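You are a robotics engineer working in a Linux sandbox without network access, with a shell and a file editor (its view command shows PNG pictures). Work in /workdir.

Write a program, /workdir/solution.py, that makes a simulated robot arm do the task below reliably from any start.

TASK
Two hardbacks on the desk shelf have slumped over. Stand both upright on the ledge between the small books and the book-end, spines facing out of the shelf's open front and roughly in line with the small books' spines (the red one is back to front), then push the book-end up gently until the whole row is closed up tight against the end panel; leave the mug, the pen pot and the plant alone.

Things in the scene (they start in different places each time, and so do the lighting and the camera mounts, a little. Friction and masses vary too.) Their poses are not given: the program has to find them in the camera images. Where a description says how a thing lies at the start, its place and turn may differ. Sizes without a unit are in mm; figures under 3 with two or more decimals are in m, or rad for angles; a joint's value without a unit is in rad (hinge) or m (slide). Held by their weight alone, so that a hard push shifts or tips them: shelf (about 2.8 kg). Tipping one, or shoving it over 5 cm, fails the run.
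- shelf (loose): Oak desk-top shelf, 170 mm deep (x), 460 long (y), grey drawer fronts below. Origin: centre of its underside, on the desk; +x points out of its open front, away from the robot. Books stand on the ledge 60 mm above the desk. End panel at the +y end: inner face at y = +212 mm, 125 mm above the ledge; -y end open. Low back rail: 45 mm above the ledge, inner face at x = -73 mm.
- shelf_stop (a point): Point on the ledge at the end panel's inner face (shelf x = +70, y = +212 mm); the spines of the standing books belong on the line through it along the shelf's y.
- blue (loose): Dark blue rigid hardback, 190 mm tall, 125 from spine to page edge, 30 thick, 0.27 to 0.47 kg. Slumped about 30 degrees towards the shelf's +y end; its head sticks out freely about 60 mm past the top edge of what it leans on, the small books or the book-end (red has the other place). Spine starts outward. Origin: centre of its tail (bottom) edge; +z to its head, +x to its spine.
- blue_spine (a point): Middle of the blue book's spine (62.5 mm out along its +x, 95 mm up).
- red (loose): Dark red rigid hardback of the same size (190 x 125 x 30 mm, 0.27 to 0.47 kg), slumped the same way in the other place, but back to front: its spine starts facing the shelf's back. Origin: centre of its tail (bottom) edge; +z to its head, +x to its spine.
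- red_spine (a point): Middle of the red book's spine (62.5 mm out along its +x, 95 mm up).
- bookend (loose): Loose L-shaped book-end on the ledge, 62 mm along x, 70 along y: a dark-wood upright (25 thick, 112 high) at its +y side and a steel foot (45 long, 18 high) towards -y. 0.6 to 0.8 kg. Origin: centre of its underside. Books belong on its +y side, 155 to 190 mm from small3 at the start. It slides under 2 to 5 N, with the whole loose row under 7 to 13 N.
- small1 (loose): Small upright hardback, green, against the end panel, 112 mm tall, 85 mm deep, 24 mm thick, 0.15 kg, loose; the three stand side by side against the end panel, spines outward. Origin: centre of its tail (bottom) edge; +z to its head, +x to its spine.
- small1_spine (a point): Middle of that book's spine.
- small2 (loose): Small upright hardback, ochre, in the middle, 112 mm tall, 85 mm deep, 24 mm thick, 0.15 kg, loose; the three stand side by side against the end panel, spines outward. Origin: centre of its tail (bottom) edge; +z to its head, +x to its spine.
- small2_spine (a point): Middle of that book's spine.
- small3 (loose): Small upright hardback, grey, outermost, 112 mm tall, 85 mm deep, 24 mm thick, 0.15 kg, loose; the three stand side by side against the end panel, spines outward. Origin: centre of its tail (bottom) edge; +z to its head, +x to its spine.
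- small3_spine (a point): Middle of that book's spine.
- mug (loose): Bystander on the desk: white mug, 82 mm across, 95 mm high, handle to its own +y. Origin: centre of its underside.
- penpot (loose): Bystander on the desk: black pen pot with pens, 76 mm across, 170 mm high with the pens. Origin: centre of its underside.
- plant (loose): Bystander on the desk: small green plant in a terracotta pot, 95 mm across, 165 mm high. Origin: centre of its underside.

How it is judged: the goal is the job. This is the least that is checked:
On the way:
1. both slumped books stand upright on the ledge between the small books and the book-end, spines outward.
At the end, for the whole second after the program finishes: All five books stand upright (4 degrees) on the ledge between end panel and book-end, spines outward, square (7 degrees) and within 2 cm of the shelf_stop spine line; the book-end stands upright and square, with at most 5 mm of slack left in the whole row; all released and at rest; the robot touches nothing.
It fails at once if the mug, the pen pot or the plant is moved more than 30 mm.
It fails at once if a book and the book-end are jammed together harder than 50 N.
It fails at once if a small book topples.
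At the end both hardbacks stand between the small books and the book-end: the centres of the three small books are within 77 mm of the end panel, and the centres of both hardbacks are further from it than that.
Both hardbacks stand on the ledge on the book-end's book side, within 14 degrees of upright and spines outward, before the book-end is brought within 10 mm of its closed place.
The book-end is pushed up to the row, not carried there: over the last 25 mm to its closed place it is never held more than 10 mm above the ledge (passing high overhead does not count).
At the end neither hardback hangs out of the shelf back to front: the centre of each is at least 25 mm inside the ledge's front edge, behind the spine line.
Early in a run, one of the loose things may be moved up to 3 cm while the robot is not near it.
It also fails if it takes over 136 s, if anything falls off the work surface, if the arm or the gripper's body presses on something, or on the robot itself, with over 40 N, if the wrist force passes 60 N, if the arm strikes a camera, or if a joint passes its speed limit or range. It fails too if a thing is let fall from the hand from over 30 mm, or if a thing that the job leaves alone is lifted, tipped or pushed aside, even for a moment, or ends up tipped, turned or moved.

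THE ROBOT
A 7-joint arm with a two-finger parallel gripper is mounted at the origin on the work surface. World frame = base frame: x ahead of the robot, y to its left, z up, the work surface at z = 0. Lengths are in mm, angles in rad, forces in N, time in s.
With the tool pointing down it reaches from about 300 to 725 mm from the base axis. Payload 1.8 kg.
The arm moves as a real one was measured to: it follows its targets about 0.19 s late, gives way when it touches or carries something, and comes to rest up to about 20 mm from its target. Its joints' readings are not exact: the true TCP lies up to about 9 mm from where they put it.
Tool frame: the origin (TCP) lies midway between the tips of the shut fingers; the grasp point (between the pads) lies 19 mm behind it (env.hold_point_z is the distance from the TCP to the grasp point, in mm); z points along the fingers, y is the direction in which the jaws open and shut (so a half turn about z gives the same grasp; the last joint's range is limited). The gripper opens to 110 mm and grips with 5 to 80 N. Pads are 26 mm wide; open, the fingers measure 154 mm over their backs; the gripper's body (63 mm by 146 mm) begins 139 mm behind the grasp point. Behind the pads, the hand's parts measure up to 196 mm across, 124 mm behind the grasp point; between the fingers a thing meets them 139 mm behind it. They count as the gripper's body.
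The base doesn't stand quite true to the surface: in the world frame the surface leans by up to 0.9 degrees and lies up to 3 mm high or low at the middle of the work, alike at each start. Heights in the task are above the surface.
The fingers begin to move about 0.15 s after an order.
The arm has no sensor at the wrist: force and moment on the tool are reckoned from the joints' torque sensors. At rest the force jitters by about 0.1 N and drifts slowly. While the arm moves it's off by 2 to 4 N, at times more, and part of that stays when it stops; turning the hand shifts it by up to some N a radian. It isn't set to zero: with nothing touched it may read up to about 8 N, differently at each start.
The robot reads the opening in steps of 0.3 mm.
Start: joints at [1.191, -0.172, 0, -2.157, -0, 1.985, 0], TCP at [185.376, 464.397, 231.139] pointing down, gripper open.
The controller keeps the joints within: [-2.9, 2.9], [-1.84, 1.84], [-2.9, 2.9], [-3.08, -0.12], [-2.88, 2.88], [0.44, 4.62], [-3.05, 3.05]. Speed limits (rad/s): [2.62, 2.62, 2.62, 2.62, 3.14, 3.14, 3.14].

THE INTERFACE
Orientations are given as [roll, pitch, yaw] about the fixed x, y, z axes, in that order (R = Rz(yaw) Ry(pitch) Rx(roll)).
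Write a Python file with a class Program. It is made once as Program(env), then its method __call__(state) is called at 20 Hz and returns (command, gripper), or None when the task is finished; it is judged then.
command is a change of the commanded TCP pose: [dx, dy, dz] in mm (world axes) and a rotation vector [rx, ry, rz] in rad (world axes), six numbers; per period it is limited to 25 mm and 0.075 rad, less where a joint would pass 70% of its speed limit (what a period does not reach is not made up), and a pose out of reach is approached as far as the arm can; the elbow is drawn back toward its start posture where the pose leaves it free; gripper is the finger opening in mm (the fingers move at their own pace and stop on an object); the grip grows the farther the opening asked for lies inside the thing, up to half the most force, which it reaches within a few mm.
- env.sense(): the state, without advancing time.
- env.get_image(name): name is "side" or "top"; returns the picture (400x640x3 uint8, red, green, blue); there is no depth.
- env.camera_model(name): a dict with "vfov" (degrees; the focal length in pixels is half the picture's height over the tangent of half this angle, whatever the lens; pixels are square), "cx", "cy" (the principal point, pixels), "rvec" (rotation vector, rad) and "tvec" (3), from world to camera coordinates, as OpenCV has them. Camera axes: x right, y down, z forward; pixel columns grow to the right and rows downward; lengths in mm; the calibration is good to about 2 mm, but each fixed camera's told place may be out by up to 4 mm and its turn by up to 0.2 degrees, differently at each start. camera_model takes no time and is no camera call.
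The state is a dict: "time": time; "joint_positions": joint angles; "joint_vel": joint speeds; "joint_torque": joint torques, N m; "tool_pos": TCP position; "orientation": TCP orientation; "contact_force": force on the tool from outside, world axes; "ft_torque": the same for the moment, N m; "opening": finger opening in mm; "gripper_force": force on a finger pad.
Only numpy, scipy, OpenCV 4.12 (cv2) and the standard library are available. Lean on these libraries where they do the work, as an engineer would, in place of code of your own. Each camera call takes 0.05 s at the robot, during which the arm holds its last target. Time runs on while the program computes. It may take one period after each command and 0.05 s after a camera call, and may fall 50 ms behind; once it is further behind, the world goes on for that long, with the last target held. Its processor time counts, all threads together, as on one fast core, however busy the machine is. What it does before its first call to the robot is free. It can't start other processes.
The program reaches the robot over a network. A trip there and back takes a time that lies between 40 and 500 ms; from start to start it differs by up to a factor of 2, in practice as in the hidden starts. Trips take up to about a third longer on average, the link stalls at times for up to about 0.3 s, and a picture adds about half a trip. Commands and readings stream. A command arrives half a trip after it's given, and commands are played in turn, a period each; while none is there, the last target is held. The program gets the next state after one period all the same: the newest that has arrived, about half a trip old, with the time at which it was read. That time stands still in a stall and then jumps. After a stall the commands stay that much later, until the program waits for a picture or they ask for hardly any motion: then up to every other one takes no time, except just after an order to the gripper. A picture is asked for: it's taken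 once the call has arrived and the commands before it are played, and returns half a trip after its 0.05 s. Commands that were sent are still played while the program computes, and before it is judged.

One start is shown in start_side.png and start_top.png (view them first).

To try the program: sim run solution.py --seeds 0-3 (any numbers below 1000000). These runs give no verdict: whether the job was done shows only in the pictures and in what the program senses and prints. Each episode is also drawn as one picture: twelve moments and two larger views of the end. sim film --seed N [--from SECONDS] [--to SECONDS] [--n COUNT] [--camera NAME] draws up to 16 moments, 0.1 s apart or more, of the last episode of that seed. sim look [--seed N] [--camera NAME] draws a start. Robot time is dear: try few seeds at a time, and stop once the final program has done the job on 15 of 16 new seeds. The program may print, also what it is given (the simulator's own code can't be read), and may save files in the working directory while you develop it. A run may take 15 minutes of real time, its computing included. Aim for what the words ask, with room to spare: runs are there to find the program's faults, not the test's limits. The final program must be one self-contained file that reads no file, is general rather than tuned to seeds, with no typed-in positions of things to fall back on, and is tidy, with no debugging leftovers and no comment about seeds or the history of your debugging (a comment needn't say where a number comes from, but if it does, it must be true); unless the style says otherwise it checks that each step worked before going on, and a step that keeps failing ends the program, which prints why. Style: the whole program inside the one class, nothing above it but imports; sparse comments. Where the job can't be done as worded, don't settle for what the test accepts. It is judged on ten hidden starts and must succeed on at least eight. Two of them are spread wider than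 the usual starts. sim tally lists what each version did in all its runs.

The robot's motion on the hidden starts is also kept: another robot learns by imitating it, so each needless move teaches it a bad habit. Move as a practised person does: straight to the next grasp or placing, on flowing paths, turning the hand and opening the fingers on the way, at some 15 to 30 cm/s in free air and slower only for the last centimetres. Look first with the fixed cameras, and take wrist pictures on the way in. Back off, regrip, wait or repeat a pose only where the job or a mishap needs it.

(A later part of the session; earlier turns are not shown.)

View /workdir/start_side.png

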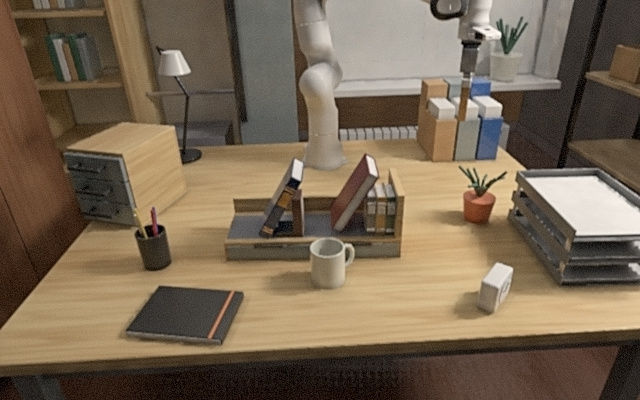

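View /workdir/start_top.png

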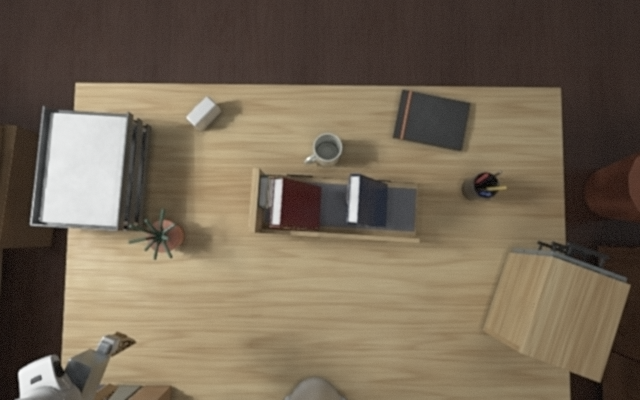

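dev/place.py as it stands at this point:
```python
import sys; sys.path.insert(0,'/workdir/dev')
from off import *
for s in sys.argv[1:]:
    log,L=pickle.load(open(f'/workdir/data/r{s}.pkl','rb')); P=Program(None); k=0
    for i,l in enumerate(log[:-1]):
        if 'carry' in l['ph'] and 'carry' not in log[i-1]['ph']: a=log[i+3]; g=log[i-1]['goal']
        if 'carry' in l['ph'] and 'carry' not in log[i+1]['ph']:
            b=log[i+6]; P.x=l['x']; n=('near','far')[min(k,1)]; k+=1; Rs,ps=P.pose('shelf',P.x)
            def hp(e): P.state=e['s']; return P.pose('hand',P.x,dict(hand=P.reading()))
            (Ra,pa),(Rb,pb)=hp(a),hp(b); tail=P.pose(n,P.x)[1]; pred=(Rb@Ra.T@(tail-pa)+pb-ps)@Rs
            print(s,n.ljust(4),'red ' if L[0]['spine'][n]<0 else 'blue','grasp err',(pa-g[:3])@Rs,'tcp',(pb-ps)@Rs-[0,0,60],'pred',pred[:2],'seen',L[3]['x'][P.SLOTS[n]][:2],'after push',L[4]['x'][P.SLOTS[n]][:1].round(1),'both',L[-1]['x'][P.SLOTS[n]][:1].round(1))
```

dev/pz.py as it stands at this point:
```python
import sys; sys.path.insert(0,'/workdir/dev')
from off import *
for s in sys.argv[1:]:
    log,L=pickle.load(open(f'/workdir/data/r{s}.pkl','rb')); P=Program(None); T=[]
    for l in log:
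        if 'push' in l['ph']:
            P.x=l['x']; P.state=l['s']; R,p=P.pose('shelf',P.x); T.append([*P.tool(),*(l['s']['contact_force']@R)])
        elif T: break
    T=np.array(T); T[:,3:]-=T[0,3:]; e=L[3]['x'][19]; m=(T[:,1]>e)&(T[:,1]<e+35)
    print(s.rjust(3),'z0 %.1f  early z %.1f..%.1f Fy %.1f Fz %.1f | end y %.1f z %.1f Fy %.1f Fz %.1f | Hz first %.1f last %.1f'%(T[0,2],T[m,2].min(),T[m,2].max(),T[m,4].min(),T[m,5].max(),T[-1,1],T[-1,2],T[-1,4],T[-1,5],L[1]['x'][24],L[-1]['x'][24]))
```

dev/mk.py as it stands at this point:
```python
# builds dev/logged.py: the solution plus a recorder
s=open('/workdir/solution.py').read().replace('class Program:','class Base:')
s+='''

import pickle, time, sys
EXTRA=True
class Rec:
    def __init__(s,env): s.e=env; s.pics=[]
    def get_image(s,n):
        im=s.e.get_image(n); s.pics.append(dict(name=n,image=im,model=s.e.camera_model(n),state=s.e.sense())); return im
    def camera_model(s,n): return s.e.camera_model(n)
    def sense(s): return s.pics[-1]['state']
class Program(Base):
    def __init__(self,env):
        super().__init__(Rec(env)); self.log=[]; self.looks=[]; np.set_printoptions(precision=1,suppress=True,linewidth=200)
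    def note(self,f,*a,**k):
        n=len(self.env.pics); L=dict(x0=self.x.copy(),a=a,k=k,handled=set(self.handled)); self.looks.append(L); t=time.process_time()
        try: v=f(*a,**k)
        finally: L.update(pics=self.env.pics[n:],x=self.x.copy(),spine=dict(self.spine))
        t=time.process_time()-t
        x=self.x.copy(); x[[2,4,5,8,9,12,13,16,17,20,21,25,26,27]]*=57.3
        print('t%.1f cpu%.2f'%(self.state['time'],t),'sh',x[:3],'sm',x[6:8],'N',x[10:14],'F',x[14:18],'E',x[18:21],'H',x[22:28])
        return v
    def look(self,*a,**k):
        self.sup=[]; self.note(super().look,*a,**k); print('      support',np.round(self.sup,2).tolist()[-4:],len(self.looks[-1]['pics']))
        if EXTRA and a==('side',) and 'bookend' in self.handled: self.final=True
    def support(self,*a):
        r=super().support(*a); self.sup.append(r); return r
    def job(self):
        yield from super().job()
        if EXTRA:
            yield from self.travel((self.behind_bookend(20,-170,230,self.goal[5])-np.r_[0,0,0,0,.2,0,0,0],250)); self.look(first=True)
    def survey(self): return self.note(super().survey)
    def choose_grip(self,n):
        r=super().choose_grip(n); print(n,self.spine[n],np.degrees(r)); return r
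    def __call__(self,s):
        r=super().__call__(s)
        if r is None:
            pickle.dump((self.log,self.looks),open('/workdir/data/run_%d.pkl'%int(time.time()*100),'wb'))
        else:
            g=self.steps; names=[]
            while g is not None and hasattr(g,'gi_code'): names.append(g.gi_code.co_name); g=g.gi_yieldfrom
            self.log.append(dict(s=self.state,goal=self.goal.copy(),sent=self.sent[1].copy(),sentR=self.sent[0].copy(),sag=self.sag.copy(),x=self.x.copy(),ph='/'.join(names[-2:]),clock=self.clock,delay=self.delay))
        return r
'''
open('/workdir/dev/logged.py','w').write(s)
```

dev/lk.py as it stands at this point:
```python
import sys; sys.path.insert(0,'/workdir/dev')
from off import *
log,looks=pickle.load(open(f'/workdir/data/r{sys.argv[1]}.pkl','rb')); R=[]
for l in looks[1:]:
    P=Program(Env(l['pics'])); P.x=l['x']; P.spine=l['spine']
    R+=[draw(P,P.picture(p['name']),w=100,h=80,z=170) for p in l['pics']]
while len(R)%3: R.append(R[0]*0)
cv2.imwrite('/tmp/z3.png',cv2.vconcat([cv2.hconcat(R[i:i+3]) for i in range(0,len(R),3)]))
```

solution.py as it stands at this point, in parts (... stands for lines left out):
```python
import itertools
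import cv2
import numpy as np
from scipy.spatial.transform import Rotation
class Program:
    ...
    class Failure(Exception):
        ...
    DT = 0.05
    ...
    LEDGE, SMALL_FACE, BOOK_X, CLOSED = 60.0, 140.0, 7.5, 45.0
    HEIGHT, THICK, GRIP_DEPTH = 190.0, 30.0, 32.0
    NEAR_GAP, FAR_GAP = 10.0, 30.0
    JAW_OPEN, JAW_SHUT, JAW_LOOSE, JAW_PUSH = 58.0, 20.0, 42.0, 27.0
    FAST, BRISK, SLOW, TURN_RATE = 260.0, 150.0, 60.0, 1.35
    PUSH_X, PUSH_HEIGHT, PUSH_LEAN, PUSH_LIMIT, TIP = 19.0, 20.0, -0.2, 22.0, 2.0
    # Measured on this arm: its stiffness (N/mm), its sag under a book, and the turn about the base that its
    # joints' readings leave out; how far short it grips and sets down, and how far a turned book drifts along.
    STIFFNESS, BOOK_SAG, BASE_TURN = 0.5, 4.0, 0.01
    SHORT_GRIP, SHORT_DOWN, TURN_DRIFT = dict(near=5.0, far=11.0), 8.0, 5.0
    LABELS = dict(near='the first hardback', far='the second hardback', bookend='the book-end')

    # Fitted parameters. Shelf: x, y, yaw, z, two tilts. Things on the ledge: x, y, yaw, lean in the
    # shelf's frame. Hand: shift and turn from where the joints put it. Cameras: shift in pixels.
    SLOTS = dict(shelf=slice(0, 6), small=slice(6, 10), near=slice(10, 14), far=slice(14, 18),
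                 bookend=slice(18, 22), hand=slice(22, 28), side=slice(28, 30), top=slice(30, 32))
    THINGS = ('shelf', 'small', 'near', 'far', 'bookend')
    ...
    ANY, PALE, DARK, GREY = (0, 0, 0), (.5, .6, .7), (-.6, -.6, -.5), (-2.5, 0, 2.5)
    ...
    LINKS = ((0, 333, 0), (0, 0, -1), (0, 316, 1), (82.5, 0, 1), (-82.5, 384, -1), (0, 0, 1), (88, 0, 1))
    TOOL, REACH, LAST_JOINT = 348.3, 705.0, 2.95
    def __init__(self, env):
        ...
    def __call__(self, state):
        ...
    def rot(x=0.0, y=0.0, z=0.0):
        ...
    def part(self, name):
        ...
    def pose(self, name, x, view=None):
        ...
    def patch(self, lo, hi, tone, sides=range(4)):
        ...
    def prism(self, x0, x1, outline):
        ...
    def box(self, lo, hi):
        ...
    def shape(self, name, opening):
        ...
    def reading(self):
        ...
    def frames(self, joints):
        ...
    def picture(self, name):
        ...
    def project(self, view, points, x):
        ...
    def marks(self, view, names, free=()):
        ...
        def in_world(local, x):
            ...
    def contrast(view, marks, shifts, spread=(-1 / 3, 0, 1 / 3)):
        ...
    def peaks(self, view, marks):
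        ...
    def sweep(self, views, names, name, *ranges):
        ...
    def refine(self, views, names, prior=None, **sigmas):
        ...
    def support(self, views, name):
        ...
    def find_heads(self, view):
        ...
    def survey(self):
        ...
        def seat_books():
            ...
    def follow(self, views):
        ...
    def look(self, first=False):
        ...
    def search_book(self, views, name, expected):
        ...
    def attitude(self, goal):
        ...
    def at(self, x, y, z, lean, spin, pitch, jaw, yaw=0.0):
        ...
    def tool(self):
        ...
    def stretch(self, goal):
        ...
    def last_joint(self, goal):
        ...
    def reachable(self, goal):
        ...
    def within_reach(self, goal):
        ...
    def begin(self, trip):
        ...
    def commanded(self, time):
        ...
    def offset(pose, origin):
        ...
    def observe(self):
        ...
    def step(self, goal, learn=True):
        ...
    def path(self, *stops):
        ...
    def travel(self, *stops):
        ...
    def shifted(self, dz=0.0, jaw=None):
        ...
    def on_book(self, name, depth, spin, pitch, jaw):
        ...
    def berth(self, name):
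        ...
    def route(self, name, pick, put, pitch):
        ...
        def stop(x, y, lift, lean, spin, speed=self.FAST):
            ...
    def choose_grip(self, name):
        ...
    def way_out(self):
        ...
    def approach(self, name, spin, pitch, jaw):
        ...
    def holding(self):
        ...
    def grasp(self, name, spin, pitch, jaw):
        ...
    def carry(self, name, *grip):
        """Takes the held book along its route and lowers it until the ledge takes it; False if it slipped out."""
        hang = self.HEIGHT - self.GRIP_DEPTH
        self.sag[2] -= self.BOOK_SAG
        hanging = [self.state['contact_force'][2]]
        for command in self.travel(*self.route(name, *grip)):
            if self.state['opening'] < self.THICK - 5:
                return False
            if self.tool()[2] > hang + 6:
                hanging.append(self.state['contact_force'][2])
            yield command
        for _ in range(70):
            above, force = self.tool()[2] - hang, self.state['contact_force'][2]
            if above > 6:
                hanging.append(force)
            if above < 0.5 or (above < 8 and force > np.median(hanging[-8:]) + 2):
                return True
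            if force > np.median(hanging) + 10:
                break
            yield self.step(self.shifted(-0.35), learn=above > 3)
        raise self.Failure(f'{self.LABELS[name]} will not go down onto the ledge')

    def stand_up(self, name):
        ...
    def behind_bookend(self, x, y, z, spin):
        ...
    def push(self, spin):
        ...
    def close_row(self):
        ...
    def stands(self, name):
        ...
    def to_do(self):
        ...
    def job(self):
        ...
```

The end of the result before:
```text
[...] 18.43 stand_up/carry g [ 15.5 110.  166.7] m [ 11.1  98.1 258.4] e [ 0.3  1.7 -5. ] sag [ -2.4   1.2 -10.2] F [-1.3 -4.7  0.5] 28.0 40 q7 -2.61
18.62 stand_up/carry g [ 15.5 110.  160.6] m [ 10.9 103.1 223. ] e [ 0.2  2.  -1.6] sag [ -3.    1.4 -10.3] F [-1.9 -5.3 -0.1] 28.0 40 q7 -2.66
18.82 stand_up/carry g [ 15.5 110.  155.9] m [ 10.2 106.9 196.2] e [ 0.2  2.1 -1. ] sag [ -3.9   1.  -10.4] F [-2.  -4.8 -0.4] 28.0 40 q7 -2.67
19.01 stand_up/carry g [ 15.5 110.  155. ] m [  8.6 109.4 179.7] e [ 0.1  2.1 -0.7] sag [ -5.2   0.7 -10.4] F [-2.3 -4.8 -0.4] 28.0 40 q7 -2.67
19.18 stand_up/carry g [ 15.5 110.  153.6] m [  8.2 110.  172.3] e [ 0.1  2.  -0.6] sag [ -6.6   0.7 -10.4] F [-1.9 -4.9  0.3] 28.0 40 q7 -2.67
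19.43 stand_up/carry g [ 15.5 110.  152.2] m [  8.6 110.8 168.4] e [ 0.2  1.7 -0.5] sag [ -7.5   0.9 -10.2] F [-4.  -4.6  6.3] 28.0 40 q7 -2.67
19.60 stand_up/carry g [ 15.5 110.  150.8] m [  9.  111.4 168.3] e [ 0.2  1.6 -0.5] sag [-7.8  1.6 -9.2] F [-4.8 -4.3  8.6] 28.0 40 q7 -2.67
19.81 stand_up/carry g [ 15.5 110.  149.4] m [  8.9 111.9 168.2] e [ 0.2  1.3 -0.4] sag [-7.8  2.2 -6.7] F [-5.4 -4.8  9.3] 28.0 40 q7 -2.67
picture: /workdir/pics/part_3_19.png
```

```bash
cd /workdir && python3 - <<'E'
s=open('/workdir/solution.py').read()
def rep(a,b):
    global s
    assert s.count(a)==1,(a,s.count(a))
    s=s.replace(a,b)
rep('''            if above < 0.5 or (above < 8 and force > np.median(hanging[-8:]) + 2):
                return True
            if force > np.median(hanging) + 10:
                break
''','''            touch, press = force - np.median(hanging[-8:]), force - np.median(hanging)
            if above < 0.5 or (above < 8 and touch > 2) or (above < 17 and press > 5.5):
                return True
            if press > 10:
                break
''')
open('/workdir/solution.py','w').write(s)
E
python3 dev/mk.py && sed -i 's/^class Program(Base):/class Program(Base):\n    REACH=660.0/' dev/logged.py && sim run dev/logged.py --seeds 19 | cut -c1-200; mv data/run_*.pkl data/r919.pkl
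python3 dev/mk.py && sed -i 's/^class Program(Base):/class Program(Base):\n    REACH=660.0/' dev/logged.py && sim run dev/logged.py --seeds 0 | cut -c1-200; mv data/run_*.pkl data/r900.pkl; python3 dev/place.py 900; python3 dev/pz.py 900
```

```text
seed 19: ran (41.35 s, 0.58 s of it while the program computed)
  peaks (forces smoothed over 0.04 s; joint_speed as a share of its limit): {'wrist_N': 11.37, 'joint_speed': 0.43}
  printed:
    t1.2 cpu0.33 sh [565.4  37.3 -12.6] sm [ 29.1 175.6] N [ 8.  60.4 -0.7 30.1] F [  15.9 -131.5   -0.2   30.1] E [ 31.6 -63.3  -0.4] H [0. 0. 0. 0. 0. 0.]
    near -1 [  0.   0. -18.]
    t5.5 cpu0.19 sh [565.4  37.5 -12.5] sm [ 29.1 175.6] N [ 8.9 60.  -1.3 30.4] F [  14.4 -132.    -0.3   30.3] E [ 30.8 -63.7  -0.5] H [-2.8 -1.3 -4.5  0.1  0.1  0. ]
          support [0.57, 0.73, 0.5] 2
    near -1 [  0. 180.   0.]
    t12.6 cpu0.07 sh [565.4  37.8 -12.5] sm [ 29.1 175.6] N [ 10.9 109.2   0.8  -1.1] F [  14.4 -131.9   -0.4   30.1] E [ 32.1 -63.4  -0.5] H [-2.8 -1.3 -4.5  0.1  0.1  0. ]
          support [0.74, 0.77] 1
    far 1 [180. 180.   0.]
    t22.2 cpu0.11 sh [565.3  37.7 -12.5] sm [ 29.1 175.6] N [ -0.  124.6  -0.6  -0.1] F [  14.3 -131.8   -0.4   30.1] E [ 31.4 -62.9  -1.1] H [-2.8 -1.3 -4.5  0.1  0.1  0. ]
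          support [0.79, 0.76] 1
    t31.8 cpu0.08 sh [565.3  37.5 -12.5] sm [ 29.1 175.6] N [ -0.5 124.8  -0.7  -0.2] F [ 9.2 60.6  1.8 -0.7] E [ 32.6 -63.2  -0.4] H [-2.8 -1.3 -4.5  0.1  0.1  0. ]
          support [0.83, 0.72] 1
    t37.0 cpu0.08 sh [565.3  37.7 -12.5] sm [ 29.1 175.6] N [ -0.  124.9  -0.7  -0.2] F [ 6.3 93.   0.8  0.6] E [19.6 45.   0.1] H [-2.8 -1.3 -4.5  0.1  0.1  0. ]
          support [0.69, 0.65] 1
    Done: both hardbacks stand and the row is closed.
    t39.7 cpu0.22 sh [565.4  37.5 -12.5] sm [ 29.1 175.6] N [ -1.5 126.1  -0.7  -0.6] F [ 7.2 94.1  0.1  0.5] E [19.6 44.9  0.5] H [ 2.7 -0.2  5.2  0.   0.   0. ]
          support [0.65, 0.64, 0.44] 2
seed 19 drawn, picture: /workdir/pics/film_47_19.png
1 run
seed 0: ran (34.18 s, 0.42 s of it while the program computed)
  peaks (forces smoothed over 0.04 s; joint_speed as a share of its limit): {'wrist_N': 14.37, 'joint_speed': 0.54}
  printed:
    t1.1 cpu0.28 sh [515.2  45.2 -14.1] sm [ 31.2 175.3] N [16.8 59.6 -0.5 30.4] F [  -3.  -132.6    0.5   30.4] E [ 16.7 -63.1  -1.1] H [0. 0. 0. 0. 0. 0.]
    near -1 [180.   0.  12.]
    t4.9 cpu0.28 sh [515.1  45.2 -14.1] sm [ 31.2 175.3] N [16.6 59.7 -0.4 30.5] F [  -3.  -132.5    0.4   30.4] E [ 17.3 -63.1  -1.2] H [-2.   0.5 -1.5  0.2  0.1  0. ]
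          support [0.68, 0.67, 0.52] 2
    far 1 [0. 0. 0.]
    t14.8 cpu0.07 sh [515.1  45.3 -14.1] sm [ 31.2 175.3] N [ 10.7 115.2   0.7   0.4] F [  -3.  -127.2   -2.9   29.5] E [ 17.1 -63.5  -0.8] H [-2.   0.5 -1.5  0.2  0.1  0. ]
          support [0.77, 0.68] 1
    t24.0 cpu0.12 sh [515.1  45.4 -14.1] sm [ 31.2 175.3] N [ 12.2 117.1  -0.8  -0. ] F [ 6.6 48.4  2.1  0.5] E [ 17.8 -63.1   0.4] H [-2.   0.5 -1.5  0.2  0.1  0. ]
          support [0.78, 0.69] 1
    t30.0 cpu0.07 sh [515.   45.2 -14.1] sm [ 31.2 175.3] N [ 15.3 127.6  -0.6  -0.6] F [11.  91.4  2.1  1. ] E [21.6 45.1  0.2] H [-2.   0.5 -1.5  0.2  0.1  0. ]
          support [0.7, 0.71] 1
    Done: both hardbacks stand and the row is closed.
    t32.6 cpu0.24 sh [515.3  45.3 -14.1] sm [ 31.2 175.3] N [ 12.6 126.8  -0.   -0.5] F [ 8.5 90.4  2.5  1.3] E [21.1 45.   0.1] H [-0.7  0.9  3.2  0.1  0.   0. ]
          support [0.64, 0.67, 0.49] 2
seed 0 drawn, picture: /workdir/pics/film_48_0.png
1 run
900 near red  grasp err [ 1.3 -0.6  0.6] tcp [ 16.3 108.5 157.5] pred [ 21.9 106.4] seen [ 12.2 117.1] after push [15.3] both [12.6]
900 far  blue grasp err [-0.1 -3.   1. ] tcp [ 13.5  48.9 159.6] pred [ 1.8 50.6] seen [ 6.6 48.4] after push [11.] both [8.5]
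900 z0 22.9  early z 23.3..23.5 Fy -4.8 Fz 3.2 | end y 43.3 z 23.3 Fy -9.4 Fz 3.1 | Hz first -1.5 last 3.2
```

```bash
cd /workdir && sed -i 's/dict(near=5.0, far=11.0), 8.0, 5.0/dict(near=5.0, far=11.0), 8.0, 7.0/' solution.py && sed -n 17,32p solution.py && python3 -m pyflakes solution.py 2>&1 | head; md5sum solution.py; sim run solution.py --seeds 100-103
```

```text
        pass

    DT = 0.05
    # In the shelf's frame: the ledge, the small books' outer face, and where hardbacks and book-end belong.
    LEDGE, SMALL_FACE, BOOK_X, CLOSED = 60.0, 140.0, 7.5, 45.0
    HEIGHT, THICK, GRIP_DEPTH = 190.0, 30.0, 32.0
    NEAR_GAP, FAR_GAP = 10.0, 30.0
    JAW_OPEN, JAW_SHUT, JAW_LOOSE, JAW_PUSH = 58.0, 20.0, 42.0, 27.0
    FAST, BRISK, SLOW, TURN_RATE = 260.0, 150.0, 60.0, 1.35
    PUSH_X, PUSH_HEIGHT, PUSH_LEAN, PUSH_LIMIT, TIP = 19.0, 20.0, -0.2, 22.0, 2.0
    # Measured on this arm: its stiffness (N/mm), its sag under a book, and the turn about the base that its
    # joints' readings leave out; how far short it grips and sets down, and how far a turned book drifts along.
    STIFFNESS, BOOK_SAG, BASE_TURN = 0.5, 4.0, 0.01
    SHORT_GRIP, SHORT_DOWN, TURN_DRIFT = dict(near=5.0, far=11.0), 8.0, 7.0
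    LABELS = dict(near='the first hardback', far='the second hardback', bookend='the book-end')

fee31ae1f275d716d9ead8692c8592a5  solution.py
seed 100: ran (31.32 s, 0.37 s of it while the program computed)
  peaks (forces smoothed over 0.04 s; joint_speed as a share of its limit): {'wrist_N': 12.61, 'joint_speed': 0.54}
  printed:
    Done: both hardbacks stand and the row is closed.
seed 101: ran (32.22 s, 0.36 s of it while the program computed)
  peaks (forces smoothed over 0.04 s; joint_speed as a share of its limit): {'wrist_N': 11.07, 'joint_speed': 0.54}
  printed:
    Done: both hardbacks stand and the row is closed.
seed 102: ran (30.72 s, 0.29 s of it while the program computed)
  peaks (forces smoothed over 0.04 s; joint_speed as a share of its limit): {'wrist_N': 12.24, 'joint_speed': 0.54}
  printed:
    Done: both hardbacks stand and the row is closed.
seed 103: ran (30.52 s, 0.28 s of it while the program computed)
  peaks (forces smoothed over 0.04 s; joint_speed as a share of its limit): {'wrist_N': 12.5, 'joint_speed': 0.54}
  printed:
    Done: both hardbacks stand and the row is closed.
seed 100 drawn, picture: /workdir/pics/film_52_100.png
seed 101 drawn, picture: /workdir/pics/film_52_101.png
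seed 102 drawn, picture: /workdir/pics/film_52_102.png
seed 103 drawn, picture: /workdir/pics/film_52_103.png
4 run
```

View /workdir/pics/film_52_100.png

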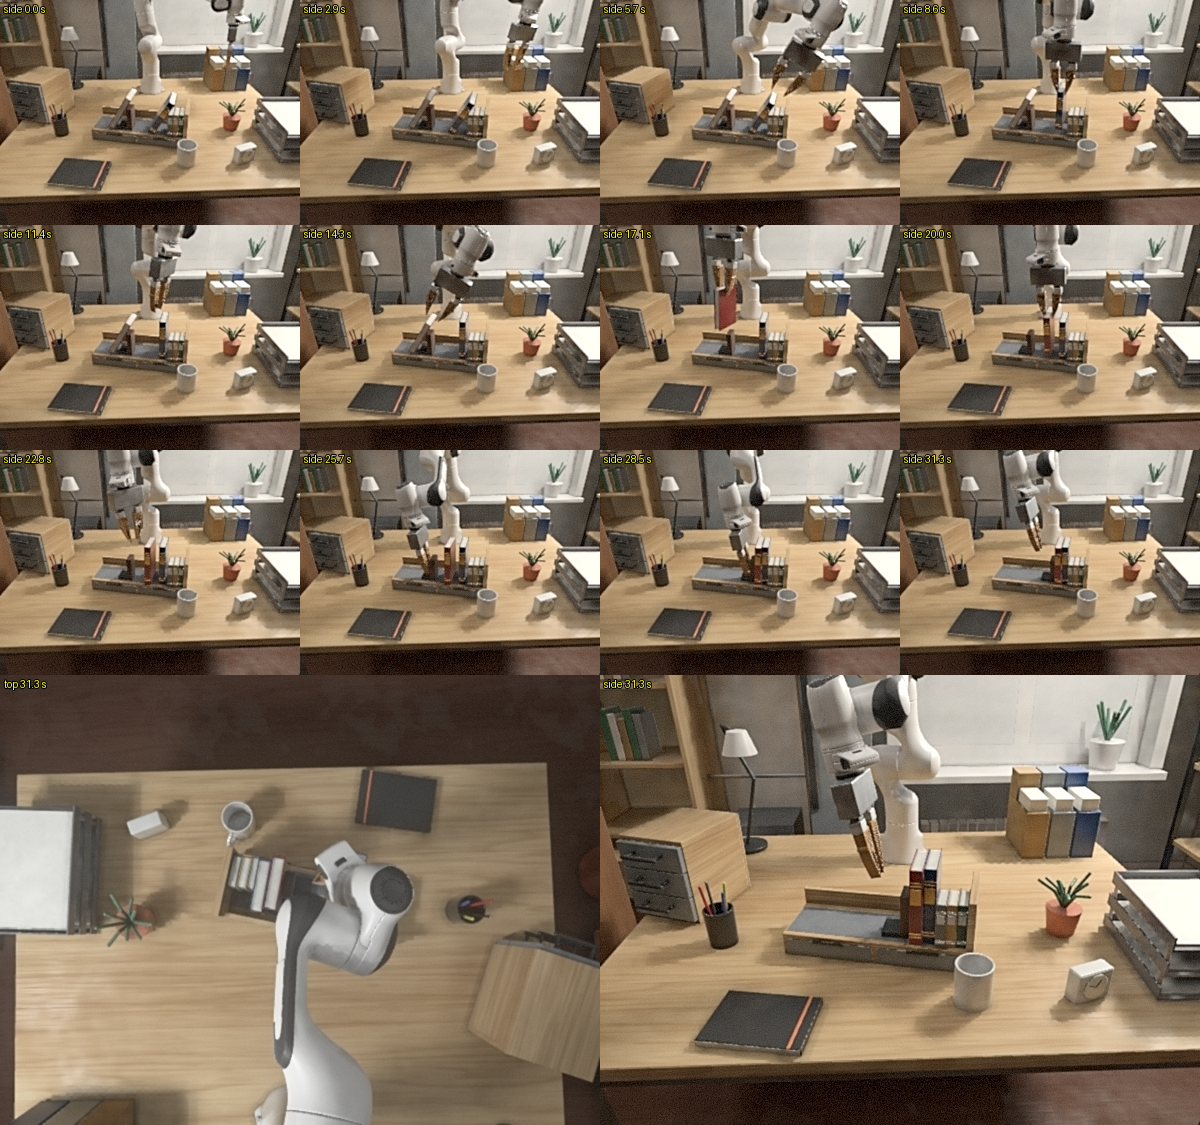

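```bash
cd /workdir && sim run solution.py --seeds 104-109 | grep -v drawn; cat > dev/ends.py <<'E'
import sys,glob,cv2,numpy as np
T=[]
for s in sys.argv[1:]:
    f=max(glob.glob(f'/workdir/pics/film_*_{s}.png'),key=lambda p:int(p.split('_')[-2])); im=cv2.imread(f)[675:]
    side=cv2.resize(im[120:330,770:1060],None,fx=1.7,fy=1.7,interpolation=cv2.INTER_CUBIC); top=cv2.resize(im[100:310,150:380],None,fx=1.7,fy=1.7,interpolation=cv2.INTER_CUBIC)
    t=np.hstack([side,top]); cv2.putText(t,s,(5,25),0,.9,(0,255,255),2); T.append(t)
if len(T)%2: T.append(T[0]*0)
cv2.imwrite('/tmp/z3.png',np.vstack([np.hstack(T[i:i+2]) for i in range(0,len(T),2)]))
E
python3 dev/ends.py 101 102 103 104 105 106 107 108
```

View /tmp/z3.png

```text
seed 104: ran (31.49 s, 0.46 s of it while the program computed)
  peaks (forces smoothed over 0.04 s; joint_speed as a share of its limit): {'wrist_N': 14.28, 'joint_speed': 0.55}
  printed:
    Done: both hardbacks stand and the row is closed.
seed 105: ran (30.91 s, 0.33 s of it while the program computed)
  peaks (forces smoothed over 0.04 s; joint_speed as a share of its limit): {'wrist_N': 13.53, 'joint_speed': 0.41}
  printed:
    Done: both hardbacks stand and the row is closed.
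seed 106: ran (31.6 s, 0.37 s of it while the program computed)
  peaks (forces smoothed over 0.04 s; joint_speed as a share of its limit): {'wrist_N': 12.82, 'joint_speed': 0.53}
  printed:
    Done: both hardbacks stand and the row is closed.
seed 107: ran (31.62 s, 0.33 s of it while the program computed)
  peaks (forces smoothed over 0.04 s; joint_speed as a share of its limit): {'wrist_N': 12.55, 'joint_speed': 0.54}
  printed:
    Done: both hardbacks stand and the row is closed.
seed 108: ran (32.58 s, 0.53 s of it while the program computed)
  peaks (forces smoothed over 0.04 s; joint_speed as a share of its limit): {'wrist_N': 14.55, 'joint_speed': 0.55}
  printed:
    Done: both hardbacks stand and the row is closed.
seed 109: ran (29.24 s, 0.38 s of it while the program computed)
  peaks (forces smoothed over 0.04 s; joint_speed as a share of its limit): {'wrist_N': 17.61, 'joint_speed': 0.53}
  printed:
    Done: both hardbacks stand and the row is closed.
6 run
```

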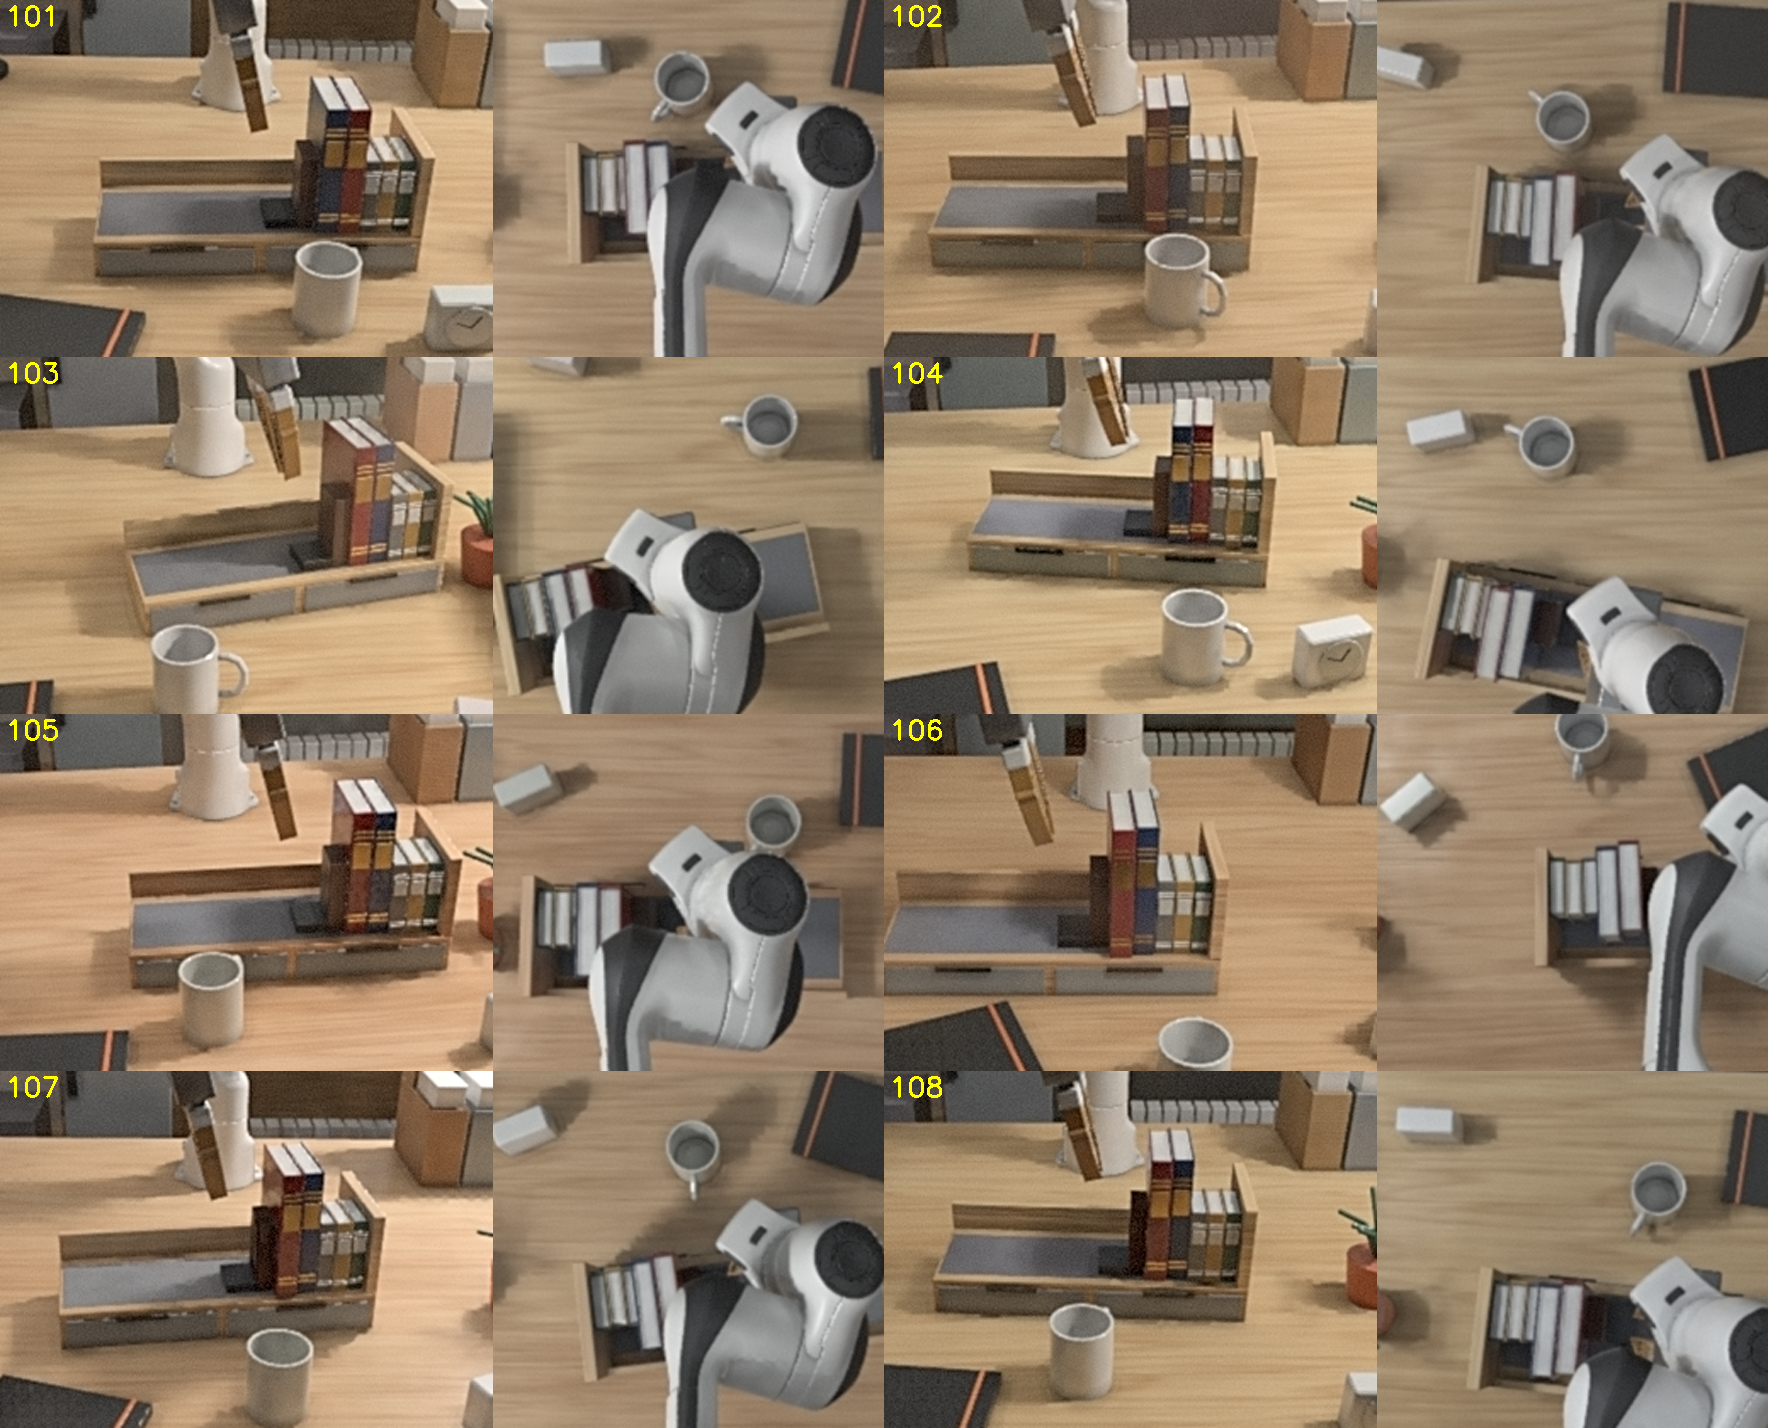

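```bash
cd /workdir && sim run solution.py --seeds 110-115 | grep -v drawn; python3 dev/ends.py 109 110 111 112 113 114 115; sim tally | tail -8; md5sum solution.py
```

View /tmp/z3.png

```text
seed 110: ran (30.32 s, 0.39 s of it while the program computed)
  peaks (forces smoothed over 0.04 s; joint_speed as a share of its limit): {'wrist_N': 12.78, 'joint_speed': 0.55}
  printed:
    Done: both hardbacks stand and the row is closed.
seed 111: ran (29.69 s, 0.41 s of it while the program computed)
  peaks (forces smoothed over 0.04 s; joint_speed as a share of its limit): {'wrist_N': 12.26, 'joint_speed': 0.54}
  printed:
    Done: both hardbacks stand and the row is closed.
seed 112: ran (30.82 s, 0.31 s of it while the program computed)
  peaks (forces smoothed over 0.04 s; joint_speed as a share of its limit): {'wrist_N': 14.59, 'joint_speed': 0.42}
  printed:
    Done: both hardbacks stand and the row is closed.
seed 113: ran (29.08 s, 0.31 s of it while the program computed)
  peaks (forces smoothed over 0.04 s; joint_speed as a share of its limit): {'wrist_N': 12.98, 'joint_speed': 0.53}
  printed:
    Done: both hardbacks stand and the row is closed.
seed 114: ran (33.4 s, 0.35 s of it while the program computed)
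  peaks (forces smoothed over 0.04 s; joint_speed as a share of its limit): {'wrist_N': 14.73, 'joint_speed': 0.54}
  printed:
    Done: both hardbacks stand and the row is closed.
seed 115: ran (30.24 s, 0.47 s of it while the program computed)
  peaks (forces smoothed over 0.04 s; joint_speed as a share of its limit): {'wrist_N': 12.85, 'joint_speed': 0.54}
  printed:
    Done: both hardbacks stand and the row is closed.
6 run
version 6, dev/logged.py: 3 runs, on seeds 5-6,8; peak wrist force 21 N, highest fall 0 mm, largest shift of a thing to be left alone 0 mm
version 7, dev/logged.py: 4 runs, on seeds 5,12,15,19; peak wrist force 14 N, highest fall 0 mm, largest shift of a thing to be left alone 0 mm
version 8, dev/logged.py: 6 runs, on seeds 20-25; peak wrist force 15 N, highest fall 0 mm, largest shift of a thing to be left alone 0 mm
version 9, dev/logged.py: 3 runs, on seeds 26-28; peak wrist force 32 N, highest fall 1 mm, largest shift of a thing to be left alone 0 mm
version 10, dev/logged.py: 2 runs, on seeds 27-28; peak wrist force 15 N, highest fall 0 mm, largest shift of a thing to be left alone 0 mm
version 11, dev/logged.py: 1 runs, on seeds 19; peak wrist force 12 N, highest fall 0 mm, largest shift of a thing to be left alone 0 mm
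version 12, dev/logged.py: 2 runs, on seeds 0,19; peak wrist force 14 N, highest fall 0 mm, largest shift of a thing to be left alone 0 mm
version 13, solution.py as it stands: 16 runs, on seeds 100-115; peak wrist force 18 N, highest fall 0 mm, largest shift of a thing to be left alone 0 mm
fee31ae1f275d716d9ead8692c8592a5  solution.py
```

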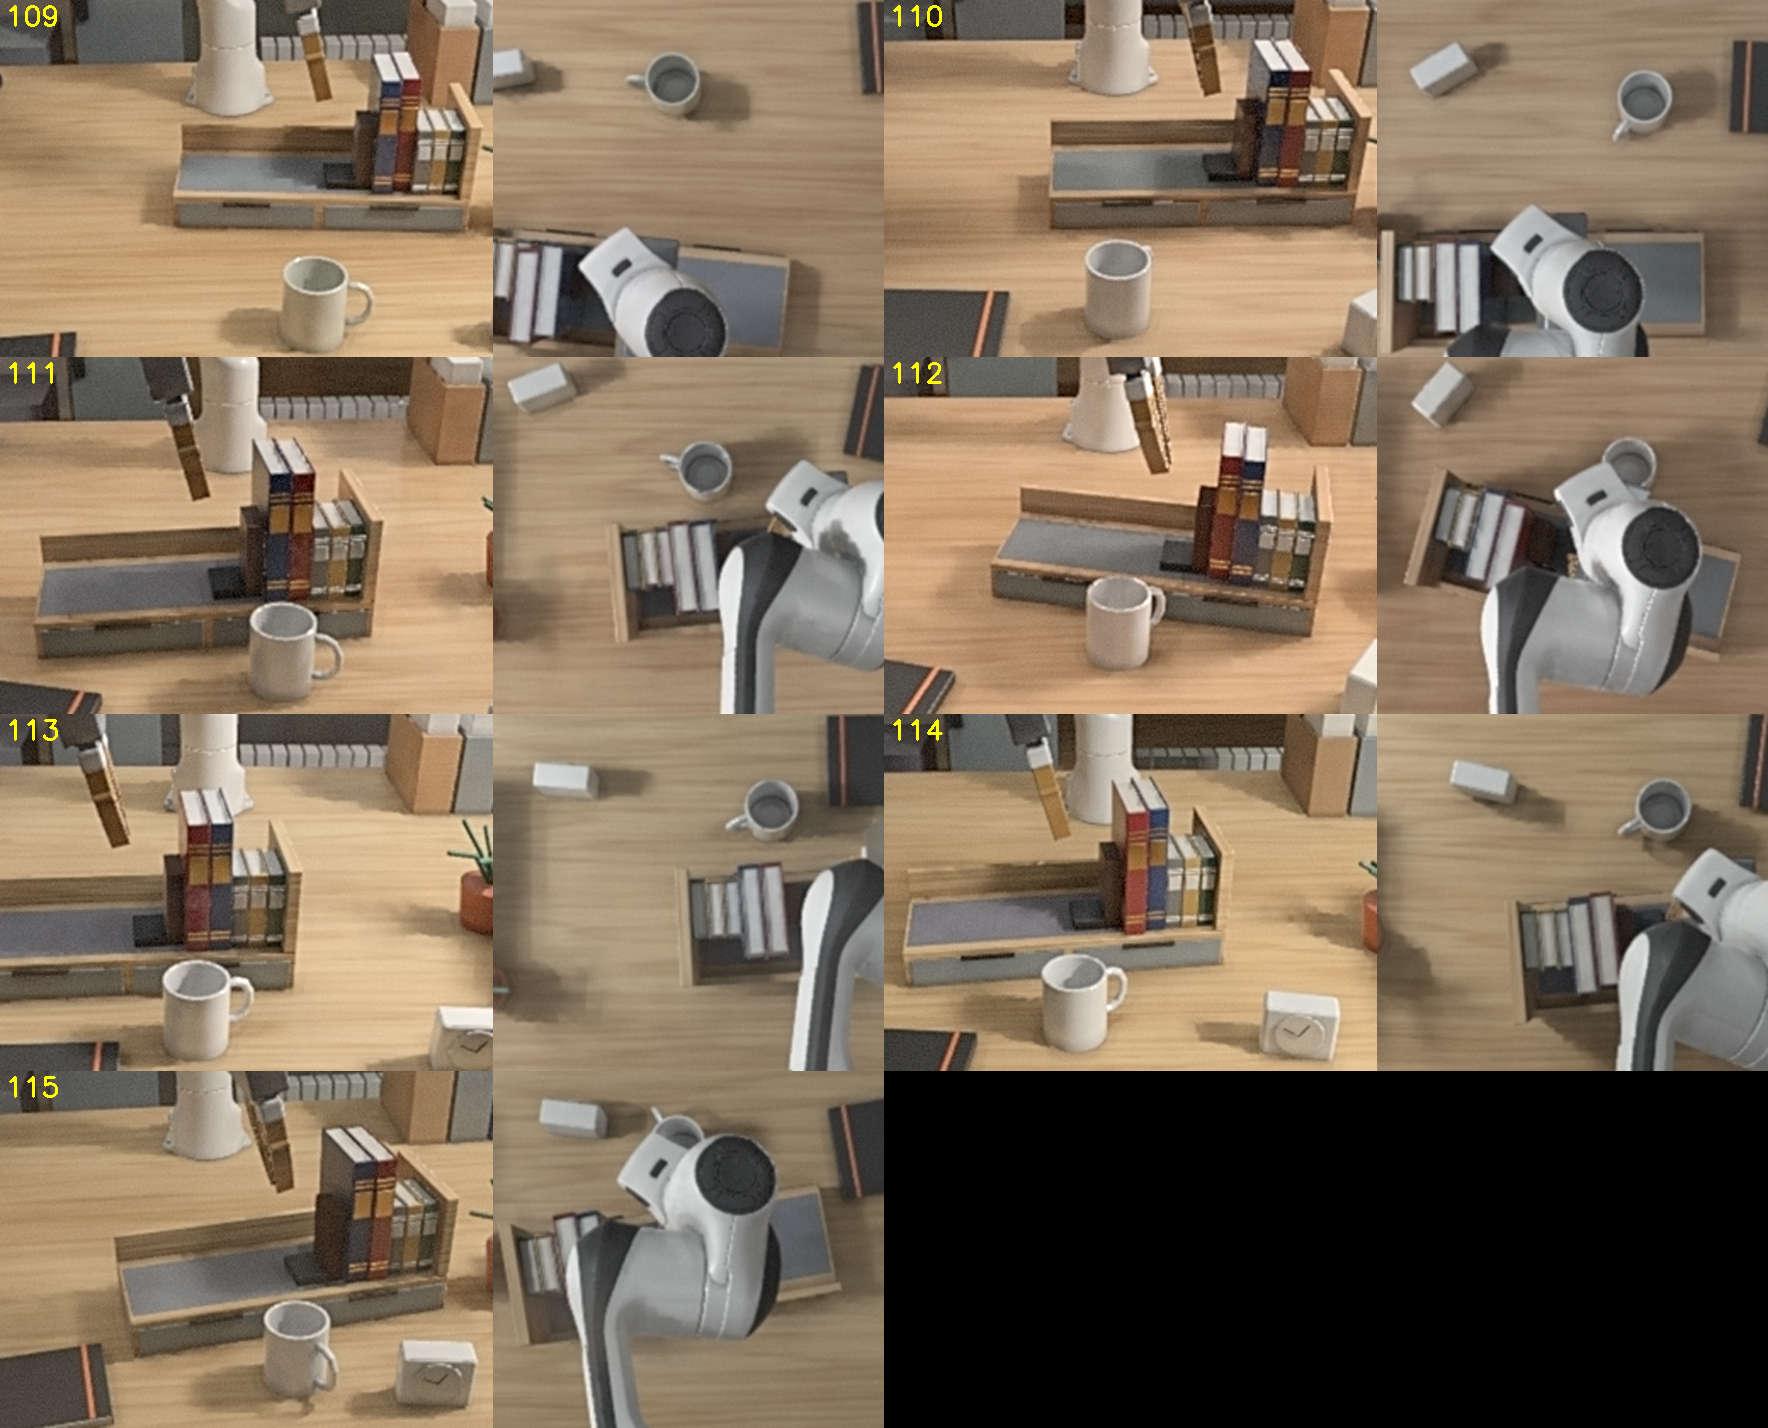

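```bash
cd /workdir && for s in 106 113 114 115; do sim film --seed $s --from 40 --n 1 --camera side 2>&1 | tail -1; done; python3 - <<'E'
import cv2,glob,numpy as np
for f in sorted(glob.glob('/workdir/pics/part_*_1[01]?.png')): print(f,cv2.imread(f).shape)
C={106:(915,240),113:(895,235),114:(920,225),115:(980,220)}; T=[]
for s,(x,y) in C.items():
    im=cv2.imread(glob.glob(f'/workdir/pics/film_*_{s}.png')[0])[675:]
    t=cv2.resize(im[y-25:y+55,x-50:x+70],None,fx=7,fy=7,interpolation=cv2.INTER_CUBIC); cv2.putText(t,str(s),(5,25),0,.9,(0,255,255),2); T.append(t)
cv2.imwrite('/tmp/z3.png',np.vstack([np.hstack(T[:2]),np.hstack(T[2:])]))
E
```

View /tmp/z3.png

```text
picture: /workdir/pics/part_4_106.png
picture: /workdir/pics/part_5_113.png
picture: /workdir/pics/part_6_114.png
picture: /workdir/pics/part_7_115.png
/workdir/pics/part_4_106.png (450, 1200, 3)
/workdir/pics/part_5_113.png (450, 1200, 3)
/workdir/pics/part_6_114.png (450, 1200, 3)
/workdir/pics/part_7_115.png (450, 1200, 3)
```

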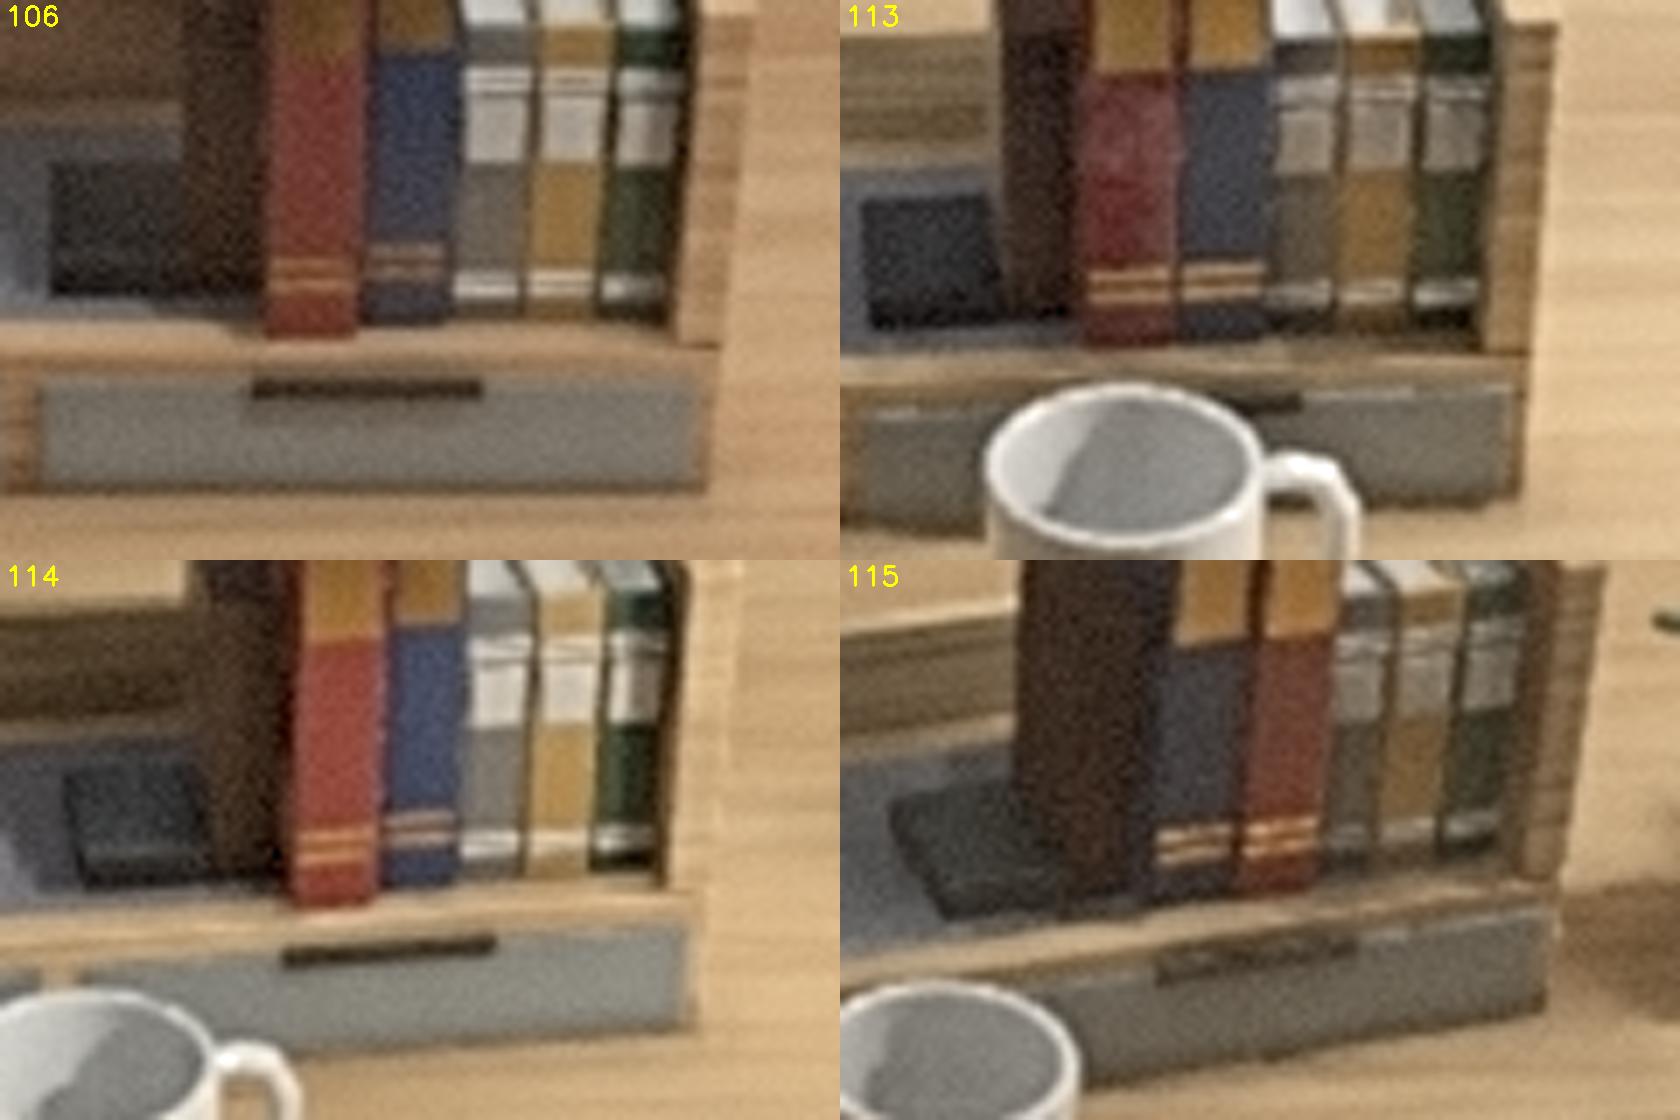

